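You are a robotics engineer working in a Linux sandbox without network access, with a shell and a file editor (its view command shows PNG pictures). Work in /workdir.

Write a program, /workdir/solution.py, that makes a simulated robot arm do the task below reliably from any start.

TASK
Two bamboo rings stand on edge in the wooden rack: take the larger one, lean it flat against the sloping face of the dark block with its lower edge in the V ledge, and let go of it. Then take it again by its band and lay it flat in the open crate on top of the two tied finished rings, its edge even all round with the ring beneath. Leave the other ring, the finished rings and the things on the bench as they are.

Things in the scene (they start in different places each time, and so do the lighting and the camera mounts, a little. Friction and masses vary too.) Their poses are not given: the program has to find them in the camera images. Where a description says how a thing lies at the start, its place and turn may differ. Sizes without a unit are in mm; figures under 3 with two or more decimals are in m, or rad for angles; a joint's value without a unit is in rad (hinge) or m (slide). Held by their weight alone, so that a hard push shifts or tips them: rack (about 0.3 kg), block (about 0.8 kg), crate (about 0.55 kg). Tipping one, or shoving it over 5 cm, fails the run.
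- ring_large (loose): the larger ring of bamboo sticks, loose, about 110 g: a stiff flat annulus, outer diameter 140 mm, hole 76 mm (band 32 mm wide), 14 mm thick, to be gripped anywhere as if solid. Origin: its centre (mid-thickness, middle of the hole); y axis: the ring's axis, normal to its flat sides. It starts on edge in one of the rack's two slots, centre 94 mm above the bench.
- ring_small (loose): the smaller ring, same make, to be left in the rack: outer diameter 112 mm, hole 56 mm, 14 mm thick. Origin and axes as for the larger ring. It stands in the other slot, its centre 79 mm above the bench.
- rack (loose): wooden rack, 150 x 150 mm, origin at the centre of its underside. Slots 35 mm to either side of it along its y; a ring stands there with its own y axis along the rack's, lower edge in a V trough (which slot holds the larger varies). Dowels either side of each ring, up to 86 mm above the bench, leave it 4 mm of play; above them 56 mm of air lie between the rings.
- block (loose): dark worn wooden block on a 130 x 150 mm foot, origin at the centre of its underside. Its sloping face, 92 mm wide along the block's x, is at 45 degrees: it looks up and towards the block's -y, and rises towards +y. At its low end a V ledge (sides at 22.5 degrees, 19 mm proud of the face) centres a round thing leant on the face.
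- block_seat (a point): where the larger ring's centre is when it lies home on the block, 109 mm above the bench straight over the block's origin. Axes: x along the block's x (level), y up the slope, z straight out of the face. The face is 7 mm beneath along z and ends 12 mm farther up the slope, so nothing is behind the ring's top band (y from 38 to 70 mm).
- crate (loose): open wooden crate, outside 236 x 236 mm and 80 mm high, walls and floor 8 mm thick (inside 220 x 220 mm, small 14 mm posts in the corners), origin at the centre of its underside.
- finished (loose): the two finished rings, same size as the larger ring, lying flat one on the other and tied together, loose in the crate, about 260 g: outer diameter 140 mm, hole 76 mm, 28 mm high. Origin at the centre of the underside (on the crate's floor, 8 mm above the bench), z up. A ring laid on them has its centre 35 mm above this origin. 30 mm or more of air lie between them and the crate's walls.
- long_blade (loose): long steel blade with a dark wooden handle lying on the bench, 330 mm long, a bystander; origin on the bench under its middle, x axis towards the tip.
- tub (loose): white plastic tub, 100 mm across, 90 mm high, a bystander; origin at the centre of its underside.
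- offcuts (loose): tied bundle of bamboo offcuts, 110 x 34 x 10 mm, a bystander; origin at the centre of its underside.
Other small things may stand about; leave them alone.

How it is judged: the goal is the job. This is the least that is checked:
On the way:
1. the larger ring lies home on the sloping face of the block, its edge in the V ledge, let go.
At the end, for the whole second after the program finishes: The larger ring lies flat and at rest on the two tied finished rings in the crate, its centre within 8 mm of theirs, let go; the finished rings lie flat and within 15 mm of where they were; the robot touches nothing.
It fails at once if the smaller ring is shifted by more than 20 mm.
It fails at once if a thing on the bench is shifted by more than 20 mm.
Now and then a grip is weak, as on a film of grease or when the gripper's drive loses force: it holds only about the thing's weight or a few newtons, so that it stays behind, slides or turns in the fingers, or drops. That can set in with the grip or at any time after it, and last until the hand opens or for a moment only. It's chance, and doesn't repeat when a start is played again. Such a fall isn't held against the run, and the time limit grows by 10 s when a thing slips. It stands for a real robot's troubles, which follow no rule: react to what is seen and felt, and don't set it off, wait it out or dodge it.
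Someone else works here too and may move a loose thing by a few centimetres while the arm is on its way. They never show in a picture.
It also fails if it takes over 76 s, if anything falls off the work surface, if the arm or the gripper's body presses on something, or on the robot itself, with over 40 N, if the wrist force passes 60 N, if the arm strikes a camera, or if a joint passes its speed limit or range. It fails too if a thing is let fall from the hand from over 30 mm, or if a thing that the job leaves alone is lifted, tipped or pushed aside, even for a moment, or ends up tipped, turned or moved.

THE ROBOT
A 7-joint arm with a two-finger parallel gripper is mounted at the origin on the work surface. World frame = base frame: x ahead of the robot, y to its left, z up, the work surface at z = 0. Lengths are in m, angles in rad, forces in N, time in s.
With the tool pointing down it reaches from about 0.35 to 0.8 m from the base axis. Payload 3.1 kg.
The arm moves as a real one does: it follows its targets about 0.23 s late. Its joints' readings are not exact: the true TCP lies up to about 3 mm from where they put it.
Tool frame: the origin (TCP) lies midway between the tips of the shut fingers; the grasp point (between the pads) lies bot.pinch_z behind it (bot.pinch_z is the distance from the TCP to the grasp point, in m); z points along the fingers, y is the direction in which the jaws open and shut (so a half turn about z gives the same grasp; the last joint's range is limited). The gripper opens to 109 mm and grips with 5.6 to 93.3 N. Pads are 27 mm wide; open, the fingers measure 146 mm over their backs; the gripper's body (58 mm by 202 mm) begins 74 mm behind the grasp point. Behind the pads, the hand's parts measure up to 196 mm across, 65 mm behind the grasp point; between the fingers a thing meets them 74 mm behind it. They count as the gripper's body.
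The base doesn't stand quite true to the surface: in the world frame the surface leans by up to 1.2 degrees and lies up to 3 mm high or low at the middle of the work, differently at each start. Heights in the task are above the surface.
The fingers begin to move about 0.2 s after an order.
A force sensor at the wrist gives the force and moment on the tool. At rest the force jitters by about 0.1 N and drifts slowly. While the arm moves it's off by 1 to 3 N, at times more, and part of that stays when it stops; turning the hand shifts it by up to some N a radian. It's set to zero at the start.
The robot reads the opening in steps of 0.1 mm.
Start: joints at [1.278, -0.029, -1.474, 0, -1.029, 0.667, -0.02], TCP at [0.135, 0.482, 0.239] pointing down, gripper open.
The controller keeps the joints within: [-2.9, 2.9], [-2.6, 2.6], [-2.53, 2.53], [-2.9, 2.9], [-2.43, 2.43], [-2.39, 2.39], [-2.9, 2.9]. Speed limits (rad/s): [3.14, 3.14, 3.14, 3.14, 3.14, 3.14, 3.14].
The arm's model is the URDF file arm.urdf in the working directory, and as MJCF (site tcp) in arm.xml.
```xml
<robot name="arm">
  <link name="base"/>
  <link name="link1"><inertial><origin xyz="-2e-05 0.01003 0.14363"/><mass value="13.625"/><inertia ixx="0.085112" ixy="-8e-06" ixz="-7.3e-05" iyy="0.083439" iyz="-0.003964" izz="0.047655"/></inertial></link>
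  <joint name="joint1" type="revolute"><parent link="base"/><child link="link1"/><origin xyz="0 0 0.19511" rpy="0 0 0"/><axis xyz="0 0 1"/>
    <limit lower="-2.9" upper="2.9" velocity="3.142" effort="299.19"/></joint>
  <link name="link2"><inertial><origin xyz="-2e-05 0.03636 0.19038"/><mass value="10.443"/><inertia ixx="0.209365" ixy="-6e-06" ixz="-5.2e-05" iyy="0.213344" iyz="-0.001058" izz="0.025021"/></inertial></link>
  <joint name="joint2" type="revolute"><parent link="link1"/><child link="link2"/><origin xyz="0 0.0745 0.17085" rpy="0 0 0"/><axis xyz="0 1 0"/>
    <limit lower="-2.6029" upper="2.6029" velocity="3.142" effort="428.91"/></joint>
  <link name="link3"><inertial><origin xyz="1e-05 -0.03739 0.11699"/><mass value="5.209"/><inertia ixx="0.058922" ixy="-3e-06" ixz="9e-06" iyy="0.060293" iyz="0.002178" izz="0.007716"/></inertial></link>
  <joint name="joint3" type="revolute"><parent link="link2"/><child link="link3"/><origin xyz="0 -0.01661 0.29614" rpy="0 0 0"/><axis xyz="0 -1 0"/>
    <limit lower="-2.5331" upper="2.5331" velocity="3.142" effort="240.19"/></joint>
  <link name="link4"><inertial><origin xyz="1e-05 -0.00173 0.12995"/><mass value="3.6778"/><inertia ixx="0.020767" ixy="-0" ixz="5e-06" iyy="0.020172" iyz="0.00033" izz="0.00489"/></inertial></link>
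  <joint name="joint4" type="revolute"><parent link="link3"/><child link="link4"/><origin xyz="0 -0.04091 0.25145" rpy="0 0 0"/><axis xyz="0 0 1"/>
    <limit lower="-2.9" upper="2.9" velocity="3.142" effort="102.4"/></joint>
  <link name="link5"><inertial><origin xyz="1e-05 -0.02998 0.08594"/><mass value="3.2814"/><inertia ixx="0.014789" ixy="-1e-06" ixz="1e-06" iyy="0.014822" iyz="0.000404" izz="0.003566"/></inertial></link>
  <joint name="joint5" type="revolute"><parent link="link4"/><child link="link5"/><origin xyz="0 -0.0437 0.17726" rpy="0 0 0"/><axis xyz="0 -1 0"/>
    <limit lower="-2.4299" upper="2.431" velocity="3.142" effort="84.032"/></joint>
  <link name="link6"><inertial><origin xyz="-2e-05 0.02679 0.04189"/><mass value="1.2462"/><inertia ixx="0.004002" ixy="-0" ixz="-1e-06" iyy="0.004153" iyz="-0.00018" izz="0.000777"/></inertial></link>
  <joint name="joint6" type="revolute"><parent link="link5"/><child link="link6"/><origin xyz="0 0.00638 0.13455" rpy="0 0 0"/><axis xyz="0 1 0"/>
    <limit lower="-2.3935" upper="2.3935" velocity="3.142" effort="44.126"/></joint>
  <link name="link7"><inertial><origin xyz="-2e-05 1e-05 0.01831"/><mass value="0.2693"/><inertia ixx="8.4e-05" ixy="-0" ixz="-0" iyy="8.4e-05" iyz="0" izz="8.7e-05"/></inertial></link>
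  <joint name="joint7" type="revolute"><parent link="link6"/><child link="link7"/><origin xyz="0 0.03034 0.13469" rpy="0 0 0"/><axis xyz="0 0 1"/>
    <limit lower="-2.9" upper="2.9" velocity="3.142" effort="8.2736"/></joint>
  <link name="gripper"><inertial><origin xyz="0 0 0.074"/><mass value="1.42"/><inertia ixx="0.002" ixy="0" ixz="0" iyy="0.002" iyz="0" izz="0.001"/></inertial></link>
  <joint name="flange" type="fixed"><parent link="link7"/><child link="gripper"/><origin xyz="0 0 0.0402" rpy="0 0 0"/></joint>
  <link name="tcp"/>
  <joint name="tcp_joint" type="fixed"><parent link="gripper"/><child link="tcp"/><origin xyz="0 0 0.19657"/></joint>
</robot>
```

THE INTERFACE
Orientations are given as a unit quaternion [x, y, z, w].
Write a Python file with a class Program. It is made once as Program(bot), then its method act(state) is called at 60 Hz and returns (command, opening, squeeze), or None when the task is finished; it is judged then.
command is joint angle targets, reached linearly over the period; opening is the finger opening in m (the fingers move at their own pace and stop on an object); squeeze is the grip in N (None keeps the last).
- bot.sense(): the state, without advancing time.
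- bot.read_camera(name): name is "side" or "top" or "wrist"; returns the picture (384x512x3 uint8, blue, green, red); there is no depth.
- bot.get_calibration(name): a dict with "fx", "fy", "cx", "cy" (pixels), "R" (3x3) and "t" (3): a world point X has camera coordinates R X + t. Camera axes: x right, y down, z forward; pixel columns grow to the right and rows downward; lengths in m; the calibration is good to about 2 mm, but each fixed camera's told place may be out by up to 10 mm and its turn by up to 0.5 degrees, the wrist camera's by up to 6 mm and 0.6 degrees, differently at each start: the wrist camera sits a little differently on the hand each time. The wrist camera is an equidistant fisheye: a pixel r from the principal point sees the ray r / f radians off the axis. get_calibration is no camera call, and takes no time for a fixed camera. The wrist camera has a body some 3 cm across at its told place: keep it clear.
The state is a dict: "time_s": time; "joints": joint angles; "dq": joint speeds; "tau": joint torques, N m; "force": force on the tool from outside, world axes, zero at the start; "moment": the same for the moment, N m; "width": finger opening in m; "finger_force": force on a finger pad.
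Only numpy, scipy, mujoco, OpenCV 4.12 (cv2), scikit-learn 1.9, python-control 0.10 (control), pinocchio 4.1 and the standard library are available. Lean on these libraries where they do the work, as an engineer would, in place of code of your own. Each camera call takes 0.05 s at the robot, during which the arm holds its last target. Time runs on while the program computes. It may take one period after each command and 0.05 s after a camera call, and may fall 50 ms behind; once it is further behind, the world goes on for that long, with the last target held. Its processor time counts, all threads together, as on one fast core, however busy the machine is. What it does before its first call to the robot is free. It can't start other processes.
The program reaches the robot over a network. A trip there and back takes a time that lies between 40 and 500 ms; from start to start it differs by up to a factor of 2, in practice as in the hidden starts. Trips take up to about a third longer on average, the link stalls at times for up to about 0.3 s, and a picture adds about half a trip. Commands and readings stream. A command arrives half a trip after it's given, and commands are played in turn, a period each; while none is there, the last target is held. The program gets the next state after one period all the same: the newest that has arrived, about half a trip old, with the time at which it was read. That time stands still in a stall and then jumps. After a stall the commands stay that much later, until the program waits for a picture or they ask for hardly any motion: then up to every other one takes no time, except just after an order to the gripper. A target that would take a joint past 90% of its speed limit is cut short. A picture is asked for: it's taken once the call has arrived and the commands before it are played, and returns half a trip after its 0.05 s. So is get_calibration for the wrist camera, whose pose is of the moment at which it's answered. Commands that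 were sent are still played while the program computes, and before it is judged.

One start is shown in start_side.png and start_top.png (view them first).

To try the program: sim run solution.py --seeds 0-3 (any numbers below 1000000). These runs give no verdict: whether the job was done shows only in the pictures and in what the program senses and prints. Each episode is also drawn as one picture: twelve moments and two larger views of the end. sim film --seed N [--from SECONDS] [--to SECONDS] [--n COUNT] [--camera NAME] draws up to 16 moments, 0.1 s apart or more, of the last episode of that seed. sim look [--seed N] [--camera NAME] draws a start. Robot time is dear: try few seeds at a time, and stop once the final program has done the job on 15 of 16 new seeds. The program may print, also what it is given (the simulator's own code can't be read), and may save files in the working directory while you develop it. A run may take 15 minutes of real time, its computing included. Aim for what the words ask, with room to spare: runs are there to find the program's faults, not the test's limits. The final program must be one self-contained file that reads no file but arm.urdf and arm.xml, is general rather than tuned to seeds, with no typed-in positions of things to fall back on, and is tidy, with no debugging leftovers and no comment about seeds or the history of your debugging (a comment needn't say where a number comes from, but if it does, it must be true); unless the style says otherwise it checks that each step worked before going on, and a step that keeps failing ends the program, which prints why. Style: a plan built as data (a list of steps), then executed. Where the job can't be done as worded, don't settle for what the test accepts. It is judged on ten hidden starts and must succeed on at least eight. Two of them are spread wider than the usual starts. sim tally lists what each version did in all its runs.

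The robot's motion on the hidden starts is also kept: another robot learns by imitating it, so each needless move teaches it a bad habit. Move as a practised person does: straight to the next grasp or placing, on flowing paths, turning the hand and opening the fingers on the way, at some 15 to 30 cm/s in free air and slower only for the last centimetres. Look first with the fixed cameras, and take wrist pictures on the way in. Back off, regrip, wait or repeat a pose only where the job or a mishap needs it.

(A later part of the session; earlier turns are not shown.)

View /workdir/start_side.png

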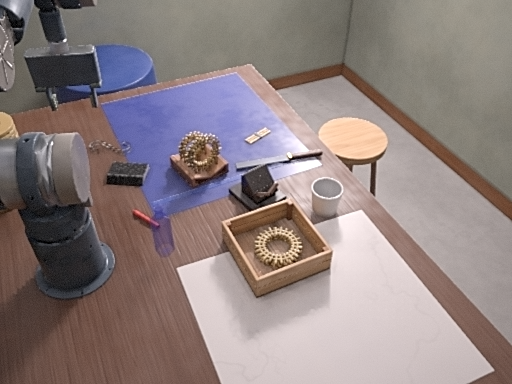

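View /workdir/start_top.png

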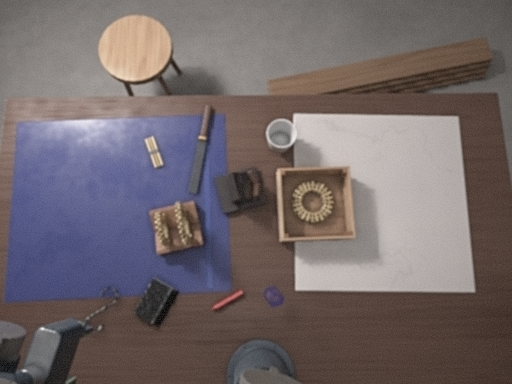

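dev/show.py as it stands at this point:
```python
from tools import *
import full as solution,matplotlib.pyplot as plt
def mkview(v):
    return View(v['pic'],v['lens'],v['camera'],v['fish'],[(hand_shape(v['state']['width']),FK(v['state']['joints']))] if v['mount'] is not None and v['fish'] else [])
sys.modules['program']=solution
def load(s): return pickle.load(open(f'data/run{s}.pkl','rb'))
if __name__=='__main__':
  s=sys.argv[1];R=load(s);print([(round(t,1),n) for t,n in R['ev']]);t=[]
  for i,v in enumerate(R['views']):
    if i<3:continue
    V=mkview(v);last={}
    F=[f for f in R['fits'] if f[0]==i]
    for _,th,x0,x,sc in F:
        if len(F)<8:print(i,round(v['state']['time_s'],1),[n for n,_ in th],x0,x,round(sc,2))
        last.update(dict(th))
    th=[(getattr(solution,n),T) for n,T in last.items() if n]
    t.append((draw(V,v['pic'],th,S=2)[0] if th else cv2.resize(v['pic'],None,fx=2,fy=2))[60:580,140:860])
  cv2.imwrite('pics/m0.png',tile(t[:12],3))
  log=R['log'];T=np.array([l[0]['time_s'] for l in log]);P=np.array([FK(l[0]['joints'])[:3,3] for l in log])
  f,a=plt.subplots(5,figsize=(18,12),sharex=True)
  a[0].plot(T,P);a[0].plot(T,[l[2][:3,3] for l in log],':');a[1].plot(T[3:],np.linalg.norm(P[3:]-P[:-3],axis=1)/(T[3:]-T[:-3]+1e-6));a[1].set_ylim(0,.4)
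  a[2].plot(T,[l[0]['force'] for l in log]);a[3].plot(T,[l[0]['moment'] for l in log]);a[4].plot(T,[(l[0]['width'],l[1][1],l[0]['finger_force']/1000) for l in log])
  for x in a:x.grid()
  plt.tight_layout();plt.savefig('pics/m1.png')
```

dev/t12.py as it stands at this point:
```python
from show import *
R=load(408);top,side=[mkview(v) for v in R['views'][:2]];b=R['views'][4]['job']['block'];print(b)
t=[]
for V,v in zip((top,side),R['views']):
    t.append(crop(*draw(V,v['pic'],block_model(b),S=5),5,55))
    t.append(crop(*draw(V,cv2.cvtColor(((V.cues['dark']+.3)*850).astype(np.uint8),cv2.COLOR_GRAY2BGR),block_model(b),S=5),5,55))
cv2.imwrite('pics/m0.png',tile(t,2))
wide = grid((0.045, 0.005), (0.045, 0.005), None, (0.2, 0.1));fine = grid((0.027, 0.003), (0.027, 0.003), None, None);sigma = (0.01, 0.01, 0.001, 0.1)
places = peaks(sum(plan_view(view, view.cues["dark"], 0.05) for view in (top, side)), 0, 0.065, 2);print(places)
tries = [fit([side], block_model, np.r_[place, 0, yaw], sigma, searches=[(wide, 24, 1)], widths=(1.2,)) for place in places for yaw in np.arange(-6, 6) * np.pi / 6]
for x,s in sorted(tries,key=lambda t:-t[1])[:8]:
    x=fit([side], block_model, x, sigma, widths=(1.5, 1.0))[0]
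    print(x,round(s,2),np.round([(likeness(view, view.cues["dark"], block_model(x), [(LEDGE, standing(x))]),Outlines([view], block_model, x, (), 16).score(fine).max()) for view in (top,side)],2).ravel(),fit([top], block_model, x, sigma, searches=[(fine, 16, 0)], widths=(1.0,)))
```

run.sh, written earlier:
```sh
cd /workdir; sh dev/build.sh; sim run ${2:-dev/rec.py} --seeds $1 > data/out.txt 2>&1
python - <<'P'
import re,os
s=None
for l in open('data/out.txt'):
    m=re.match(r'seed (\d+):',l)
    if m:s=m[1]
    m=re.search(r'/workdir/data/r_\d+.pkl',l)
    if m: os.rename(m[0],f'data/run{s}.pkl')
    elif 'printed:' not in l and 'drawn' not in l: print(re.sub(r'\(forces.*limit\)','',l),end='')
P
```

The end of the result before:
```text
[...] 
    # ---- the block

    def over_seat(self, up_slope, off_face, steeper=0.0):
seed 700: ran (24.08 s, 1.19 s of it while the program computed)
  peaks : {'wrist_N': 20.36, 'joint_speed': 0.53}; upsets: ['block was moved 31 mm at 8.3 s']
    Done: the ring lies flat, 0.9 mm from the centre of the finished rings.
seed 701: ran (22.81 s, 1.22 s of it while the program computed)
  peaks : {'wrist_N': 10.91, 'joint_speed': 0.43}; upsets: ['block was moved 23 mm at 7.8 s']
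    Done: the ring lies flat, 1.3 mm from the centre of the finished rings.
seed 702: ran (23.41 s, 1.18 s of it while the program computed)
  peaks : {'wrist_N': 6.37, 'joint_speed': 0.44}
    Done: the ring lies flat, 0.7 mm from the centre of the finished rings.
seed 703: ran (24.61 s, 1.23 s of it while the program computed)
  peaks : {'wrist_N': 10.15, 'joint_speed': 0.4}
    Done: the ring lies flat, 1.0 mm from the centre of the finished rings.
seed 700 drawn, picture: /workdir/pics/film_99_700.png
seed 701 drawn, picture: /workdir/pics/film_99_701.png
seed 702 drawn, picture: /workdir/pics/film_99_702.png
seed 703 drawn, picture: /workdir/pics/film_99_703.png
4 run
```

```bash
cd /workdir; sim run solution.py --seeds 704-707 | sed 's/(forces.*limit)//' | grep -v printed:
```

```text
seed 704: ran (22.47 s, 1.23 s of it while the program computed)
  peaks : {'wrist_N': 11.71, 'joint_speed': 0.48}; upsets: ['block was moved 15 mm at 7.5 s']
    Done: the ring lies flat, 0.1 mm from the centre of the finished rings.
seed 705: ran (23.04 s, 1.72 s of it while the program computed)
  peaks : {'wrist_N': 12.25, 'joint_speed': 0.4}; upsets: ['block was moved 32 mm at 8.4 s']
    10.1 s, lean it on the block: the ring met something on its way down.
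    20.4 s, lay it on the finished rings: the stack of finished rings is not where it was.
    20.7 s, lay it on the finished rings: the stack of finished rings is not where it was.
    21.0 s, lay it on the finished rings: the stack of finished rings is not where it was.
    21.3 s, lay it on the finished rings: the stack of finished rings is not where it was.
    21.6 s, lay it on the finished rings: the stack of finished rings is not where it was.
    Giving up: 'lay it on the finished rings' has failed 5 times.
seed 706: ran (23.93 s, 1.27 s of it while the program computed)
  peaks : {'wrist_N': 5.32, 'joint_speed': 0.4}
    Done: the ring lies flat, 0.1 mm from the centre of the finished rings.
seed 707: ran (24.31 s, 1.25 s of it while the program computed)
  peaks : {'wrist_N': 17.2, 'joint_speed': 0.46}
    Done: the ring lies flat, 0.8 mm from the centre of the finished rings.
seed 704 drawn, picture: /workdir/pics/film_103_704.png
seed 705 drawn, picture: /workdir/pics/film_103_705.png
seed 706 drawn, picture: /workdir/pics/film_103_706.png
seed 707 drawn, picture: /workdir/pics/film_103_707.png
4 run
```

```bash
cd /workdir; sh dev/run.sh 705; python dev/show.py 705 | cut -c1-200 | head -34
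```

View /workdir/pics/m0.png

View /workdir/pics/film_103_705.png

```text
seed 705: ran (22.51 s, 1.5 s of it while the program computed)
  peaks : {'wrist_N': 10.48, 'joint_speed': 0.4}; upsets: ['block was moved 32 mm at 8.3 s']
    10.0 s, lean it on the block: the ring met something on its way down.
    touch 0.0 [0.8 4.6 1.6]
    confirm 0.54 0.6 0.9
    seat [-0.9  0.5 -1.7]
    19.9 s, lay it on the finished rings: the stack of finished rings is not where it was.
    20.2 s, lay it on the finished rings: the stack of finished rings is not where it was.
    20.5 s, lay it on the finished rings: the stack of finished rings is not where it was.
    20.8 s, lay it on the finished rings: the stack of finished rings is not where it was.
    21.1 s, lay it on the finished rings: the stack of finished rings is not where it was.
    Giving up: 'lay it on the finished rings' has failed 5 times.
1 run
[(0.0, 'look over the bench'), (0.5, 'go to the ring'), (3.8, 'take it'), (5.9, 'lean it on the block'), (10.0, 'lean it on the block'), (13.8, 'check that it lies home'), (16.2, 'go to its band'), (1
3 3.8 ['RACK', 'LARGE', 'SMALL'] [ 0.5299  0.3618 -0.0001 -0.2501] [ 0.5285  0.3613  0.0026 -0.2493] 0.5
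3 3.8 ['RACK', 'LARGE', 'SMALL'] [ 0.5299  0.3618 -0.0001  2.8914] [0.5292 0.3617 0.0088 2.8907] 0.43
3 3.8 ['LARGE', 'LARGE_HOOPS'] [0. 0. 0. 0. 0.] [-0.     -0.0002 -0.0005 -0.0044 -0.0033] 0.47
4 9.3 ['BLOCK', 'BLOCK_SHADE'] [ 0.6183 -0.0541 -0.      0.1953] [ 0.6225 -0.0596 -0.0032  0.0954] 0.11
4 9.3 ['BLOCK', 'BLOCK_SHADE'] [ 0.6183 -0.0541 -0.      0.1953] [ 0.6225 -0.0596 -0.0032  0.0954] 0.11
4 9.3 ['BLOCK', 'BLOCK_SHADE'] [ 0.6346 -0.1402 -0.      0.0993] [ 0.63   -0.1523 -0.0033  0.0835] 0.49
5 11.6 ['BLOCK', 'BLOCK_SHADE'] [ 0.63   -0.1523 -0.0033  0.0835] [ 0.6336 -0.1762  0.0066  0.0422] 0.5
5 11.6 ['BLOCK', 'BLOCK_SHADE'] [ 0.63   -0.1523 -0.0033  0.0835] [ 0.6335 -0.1771  0.006   0.0432] 0.5
5 11.6 ['BLOCK', 'BLOCK_SHADE'] [ 0.6359 -0.1719 -0.0033  0.0355] [ 0.6335 -0.1771  0.006   0.043 ] 0.5
6 13.2 ['BLOCK', 'BLOCK_SHADE'] [ 0.6335 -0.1771  0.006   0.043 ] [ 0.6341 -0.1763  0.008   0.0391] 0.54
6 13.2 ['BLOCK', 'BLOCK_SHADE'] [ 0.6335 -0.1771  0.006   0.043 ] [ 0.6341 -0.1763  0.008   0.0391] 0.54
6 13.2 ['BLOCK', 'BLOCK_SHADE'] [ 0.6373 -0.173   0.006   0.043 ] [ 0.6341 -0.1763  0.008   0.0391] 0.54
7 16.2 ['BLOCK', 'LARGE', 'LARGE_HOOPS'] [ 0.6335 -0.1771  0.006   0.043 ] [ 0.6311 -0.1807  0.0061  0.0375] 0.47
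7 16.2 ['LARGE', 'LARGE_HOOPS'] [0. 0. 0. 0. 0.] [-0.0003 -0.0001 -0.0011 -0.0233  0.0055] 0.5
7 16.2 ['LARGE', 'LARGE_HOOPS'] [0. 0. 0. 0. 0.] [-0.0003 -0.0001 -0.0011 -0.0233  0.0055] 0.5
7 16.2 ['BLOCK', 'BLOCK_SHADE'] [ 0.6311 -0.1807  0.0061  0.0375] [ 0.6317 -0.1816  0.0061  0.0334] 0.39
8 19.9 ['LARGE', 'LARGE_HOOPS'] [0. 0. 0. 0. 0.] [-0.0014  0.0017  0.0037  0.0141  0.0557] 0.48
8 19.9 ['FINISHED', 'FINISHED_HOOPS'] [ 0.5369 -0.3125  0.    ] [ 0.5027 -0.3028  0.0008] 0.09
8 19.9 ['FINISHED', 'FINISHED_HOOPS'] [ 0.5666 -0.3164  0.    ] [ 0.5217 -0.3707 -0.0049] 0.11
9 20.2 ['LARGE', 'LARGE_HOOPS'] [0. 0. 0. 0. 0.] [ 0.0002  0.0001 -0.0001  0.002  -0.0224] 0.48
9 20.2 ['FINISHED', 'FINISHED_HOOPS'] [ 0.5369 -0.3125  0.    ] [ 0.5038 -0.2998  0.0069] 0.08
9 20.2 ['FINISHED', 'FINISHED_HOOPS'] [ 0.5666 -0.3164  0.0017] [ 0.5213 -0.367   0.0055] 0.15
10 20.5 ['LARGE', 'LARGE_HOOPS'] [0. 0. 0. 0. 0.] [ 0.0001  0.     -0.0002 -0.0017 -0.0108] 0.48
10 20.5 ['FINISHED', 'FINISHED_HOOPS'] [ 0.5369 -0.3125  0.    ] [ 0.5039 -0.2998  0.0068] 0.08
10 20.5 ['FINISHED', 'FINISHED_HOOPS'] [ 0.5666 -0.3164  0.001 ] [ 0.5212 -0.3676  0.0037] 0.15
11 20.8 ['LARGE', 'LARGE_HOOPS'] [0. 0. 0. 0. 0.] [ 0.     -0.0001 -0.0003 -0.0029 -0.0065] 0.48
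11 20.8 ['FINISHED', 'FINISHED_HOOPS'] [ 0.5369 -0.3125  0.    ] [ 0.5043 -0.2989  0.0094] 0.08
11 20.8 ['FINISHED', 'FINISHED_HOOPS'] [ 0.5666 -0.3164  0.0007] [ 0.5212 -0.3676  0.0035] 0.15
12 21.1 ['LARGE', 'LARGE_HOOPS'] [0. 0. 0. 0. 0.] [ 0.     -0.     -0.0002 -0.002  -0.0031] 0.47
12 21.1 ['FINISHED', 'FINISHED_HOOPS'] [ 0.5369 -0.3125  0.    ] [ 0.5042 -0.2989  0.0094] 0.09
12 21.1 ['FINISHED', 'FINISHED_HOOPS'] [ 0.5666 -0.3164  0.0005] [ 0.5212 -0.3676  0.0035] 0.15
```

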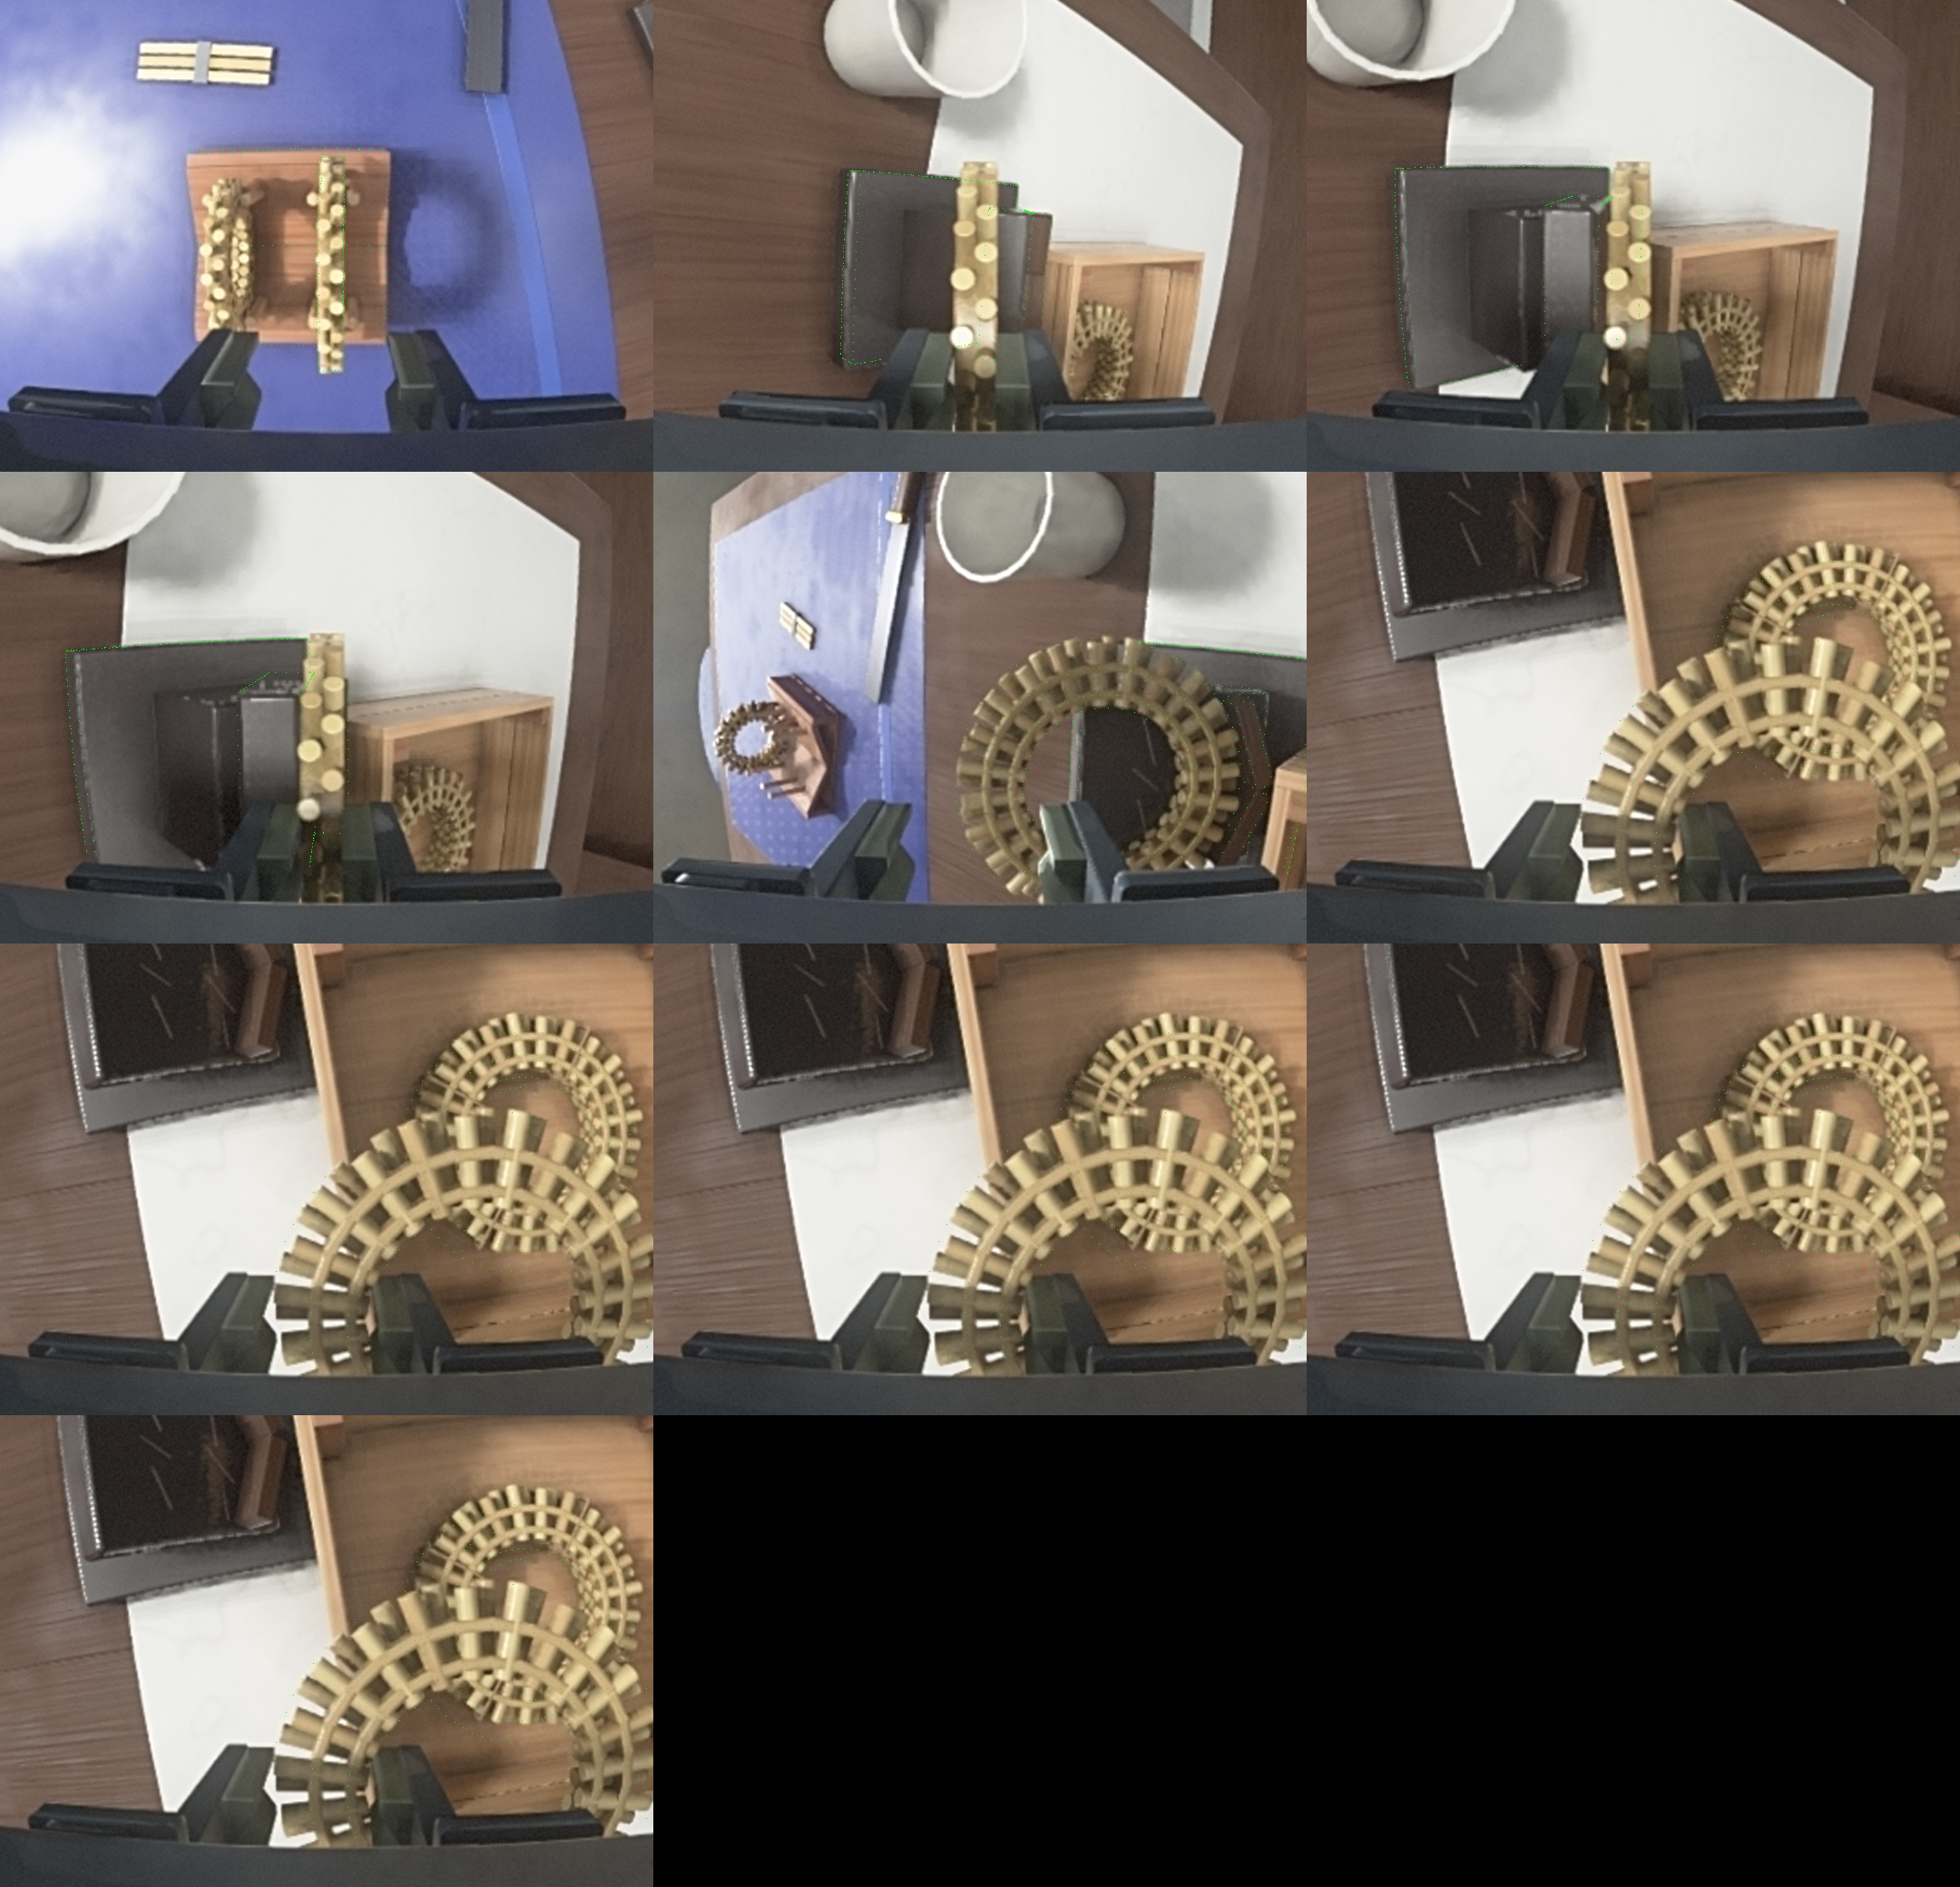

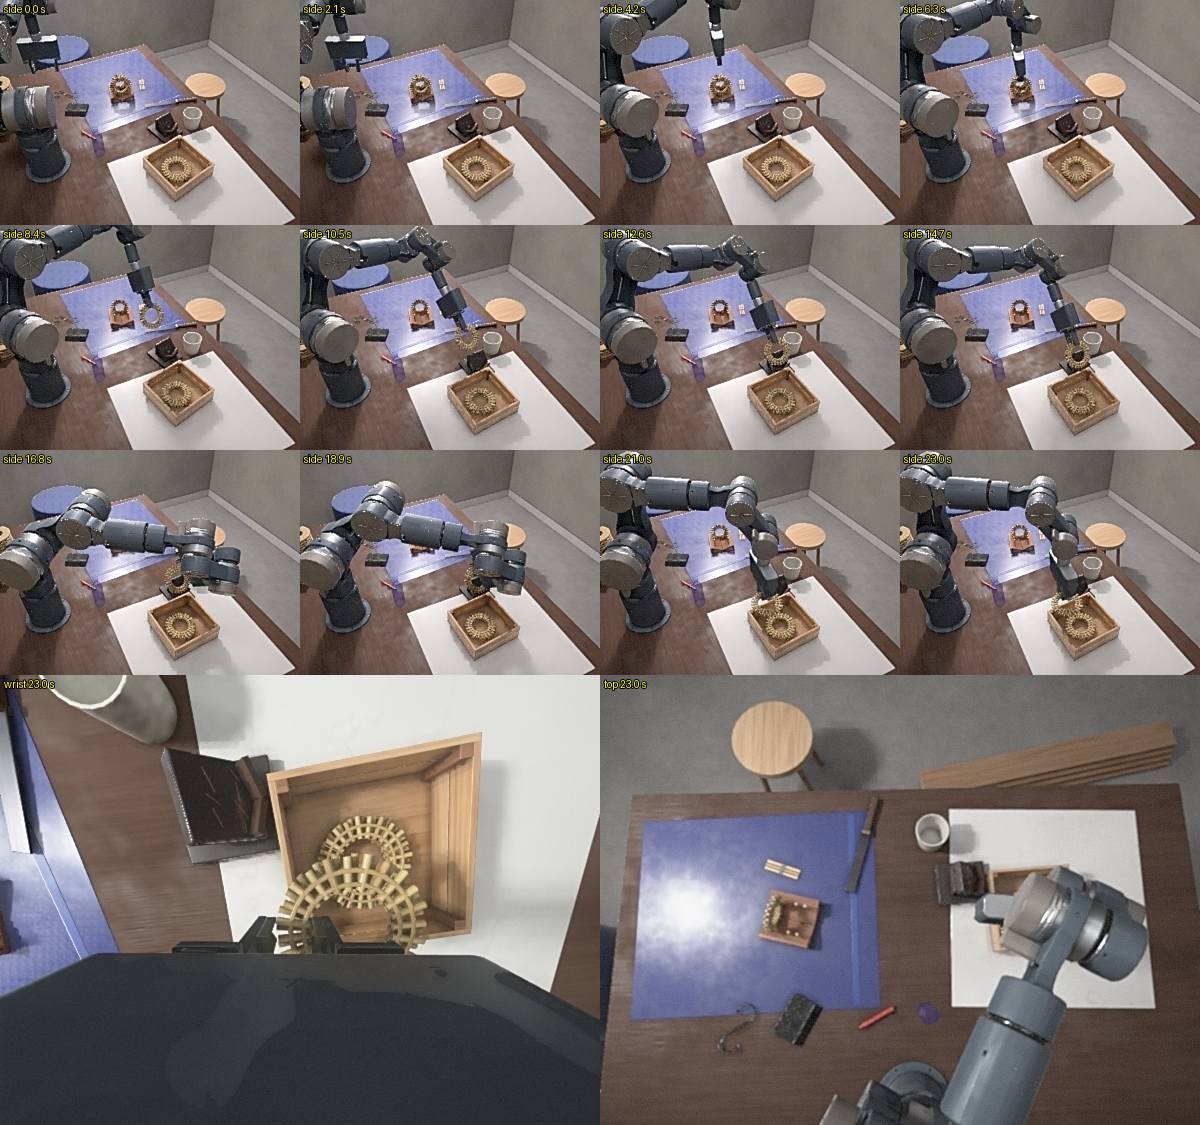

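```bash
cd /workdir; sed -i 's/R=load(408)/R=load(705)/;s/crop(\*draw(V,v\[.pic.\],block_model(b),S=5),5,55)/crop(*draw(V,v["pic"],block_model(b),S=5),5,55)/' dev/t12.py; python dev/t12.py;  sim film --seed 705 --from 8.0 --to 11.0 --n 16 --camera side; sim tally | tail -3
```

View /workdir/pics/m0.png

```text
[ 0.6183 -0.0541 -0.      0.1953]
[array([0.228, 0.316]), array([ 0.62 , -0.028])]
[ 0.6148 -0.0567 -0.0002  0.2107] 0.54 [0.91 0.4  0.89 0.54] (array([ 0.6214, -0.0518, -0.0002,  0.1952]), np.float64(0.4169804012713333))
[ 0.6148 -0.0574 -0.      0.1953] 0.51 [0.91 0.4  0.9  0.54] (array([ 0.6213, -0.052 ,  0.    ,  0.189 ]), np.float64(0.42336655408143997))
[ 0.6251 -0.0697 -0.0001 -1.468 ] 0.47 [0.8  0.23 0.85 0.45] (array([ 0.6286, -0.0682, -0.0001, -1.4505]), np.float64(0.27226233667141175))
[ 0.6255 -0.0685 -0.0002 -1.4249] 0.41 [0.81 0.24 0.85 0.45] (array([ 0.6278, -0.0683, -0.0003, -1.4428]), np.float64(0.277208271343261))
[ 0.6108 -0.0615  0.0001  0.0583] 0.4 [0.89 0.34 0.87 0.48] (array([ 0.6194, -0.0532,  0.0002,  0.1222]), np.float64(0.38642249646901833))
[ 0.6235 -0.0265 -0.0001  2.0547] 0.35 [0.85 0.21 0.8  0.28] (array([ 0.6115, -0.0329, -0.0001,  2.0804]), np.float64(0.22950457466558422))
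[ 0.6068 -0.0653 -0.0002  1.4342] 0.34 [0.82 0.23 0.82 0.33] (array([ 0.6073, -0.0681, -0.0002,  1.355 ]), np.float64(0.28217270035904574))
[ 0.6062 -0.0654 -0.      1.4044] 0.33 [0.81 0.25 0.82 0.33] (array([ 0.607 , -0.0685, -0.0001,  1.3568]), np.float64(0.2887563169830375))
picture: /workdir/pics/part_10_705.png
version 22, solution.py: 8 runs, on seeds 600-607; peak wrist force 15 N, highest fall 2 mm, largest shift of a thing to be left alone 3 mm
version 23, solution.py as it stands: 8 runs, on seeds 700-707; peak wrist force 20 N, highest fall 0 mm, largest shift of a thing to be left alone 48 mm
version 24, dev/rec.py: 1 runs, on seeds 705; peak wrist force 10 N, highest fall 0 mm, largest shift of a thing to be left alone 62 mm
```

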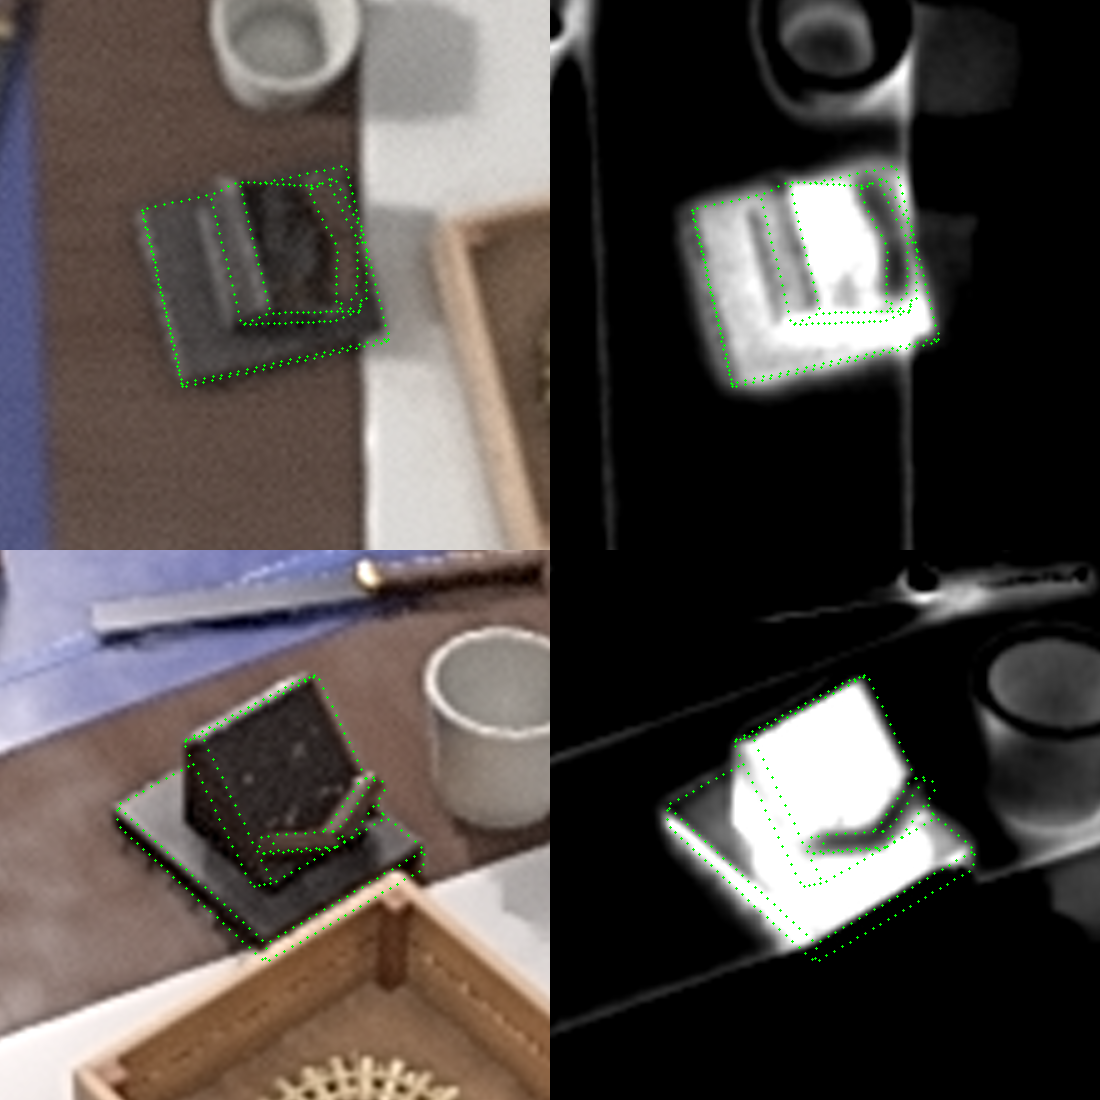

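View /workdir/pics/part_10_705.png

View /workdir/pics/m1.png

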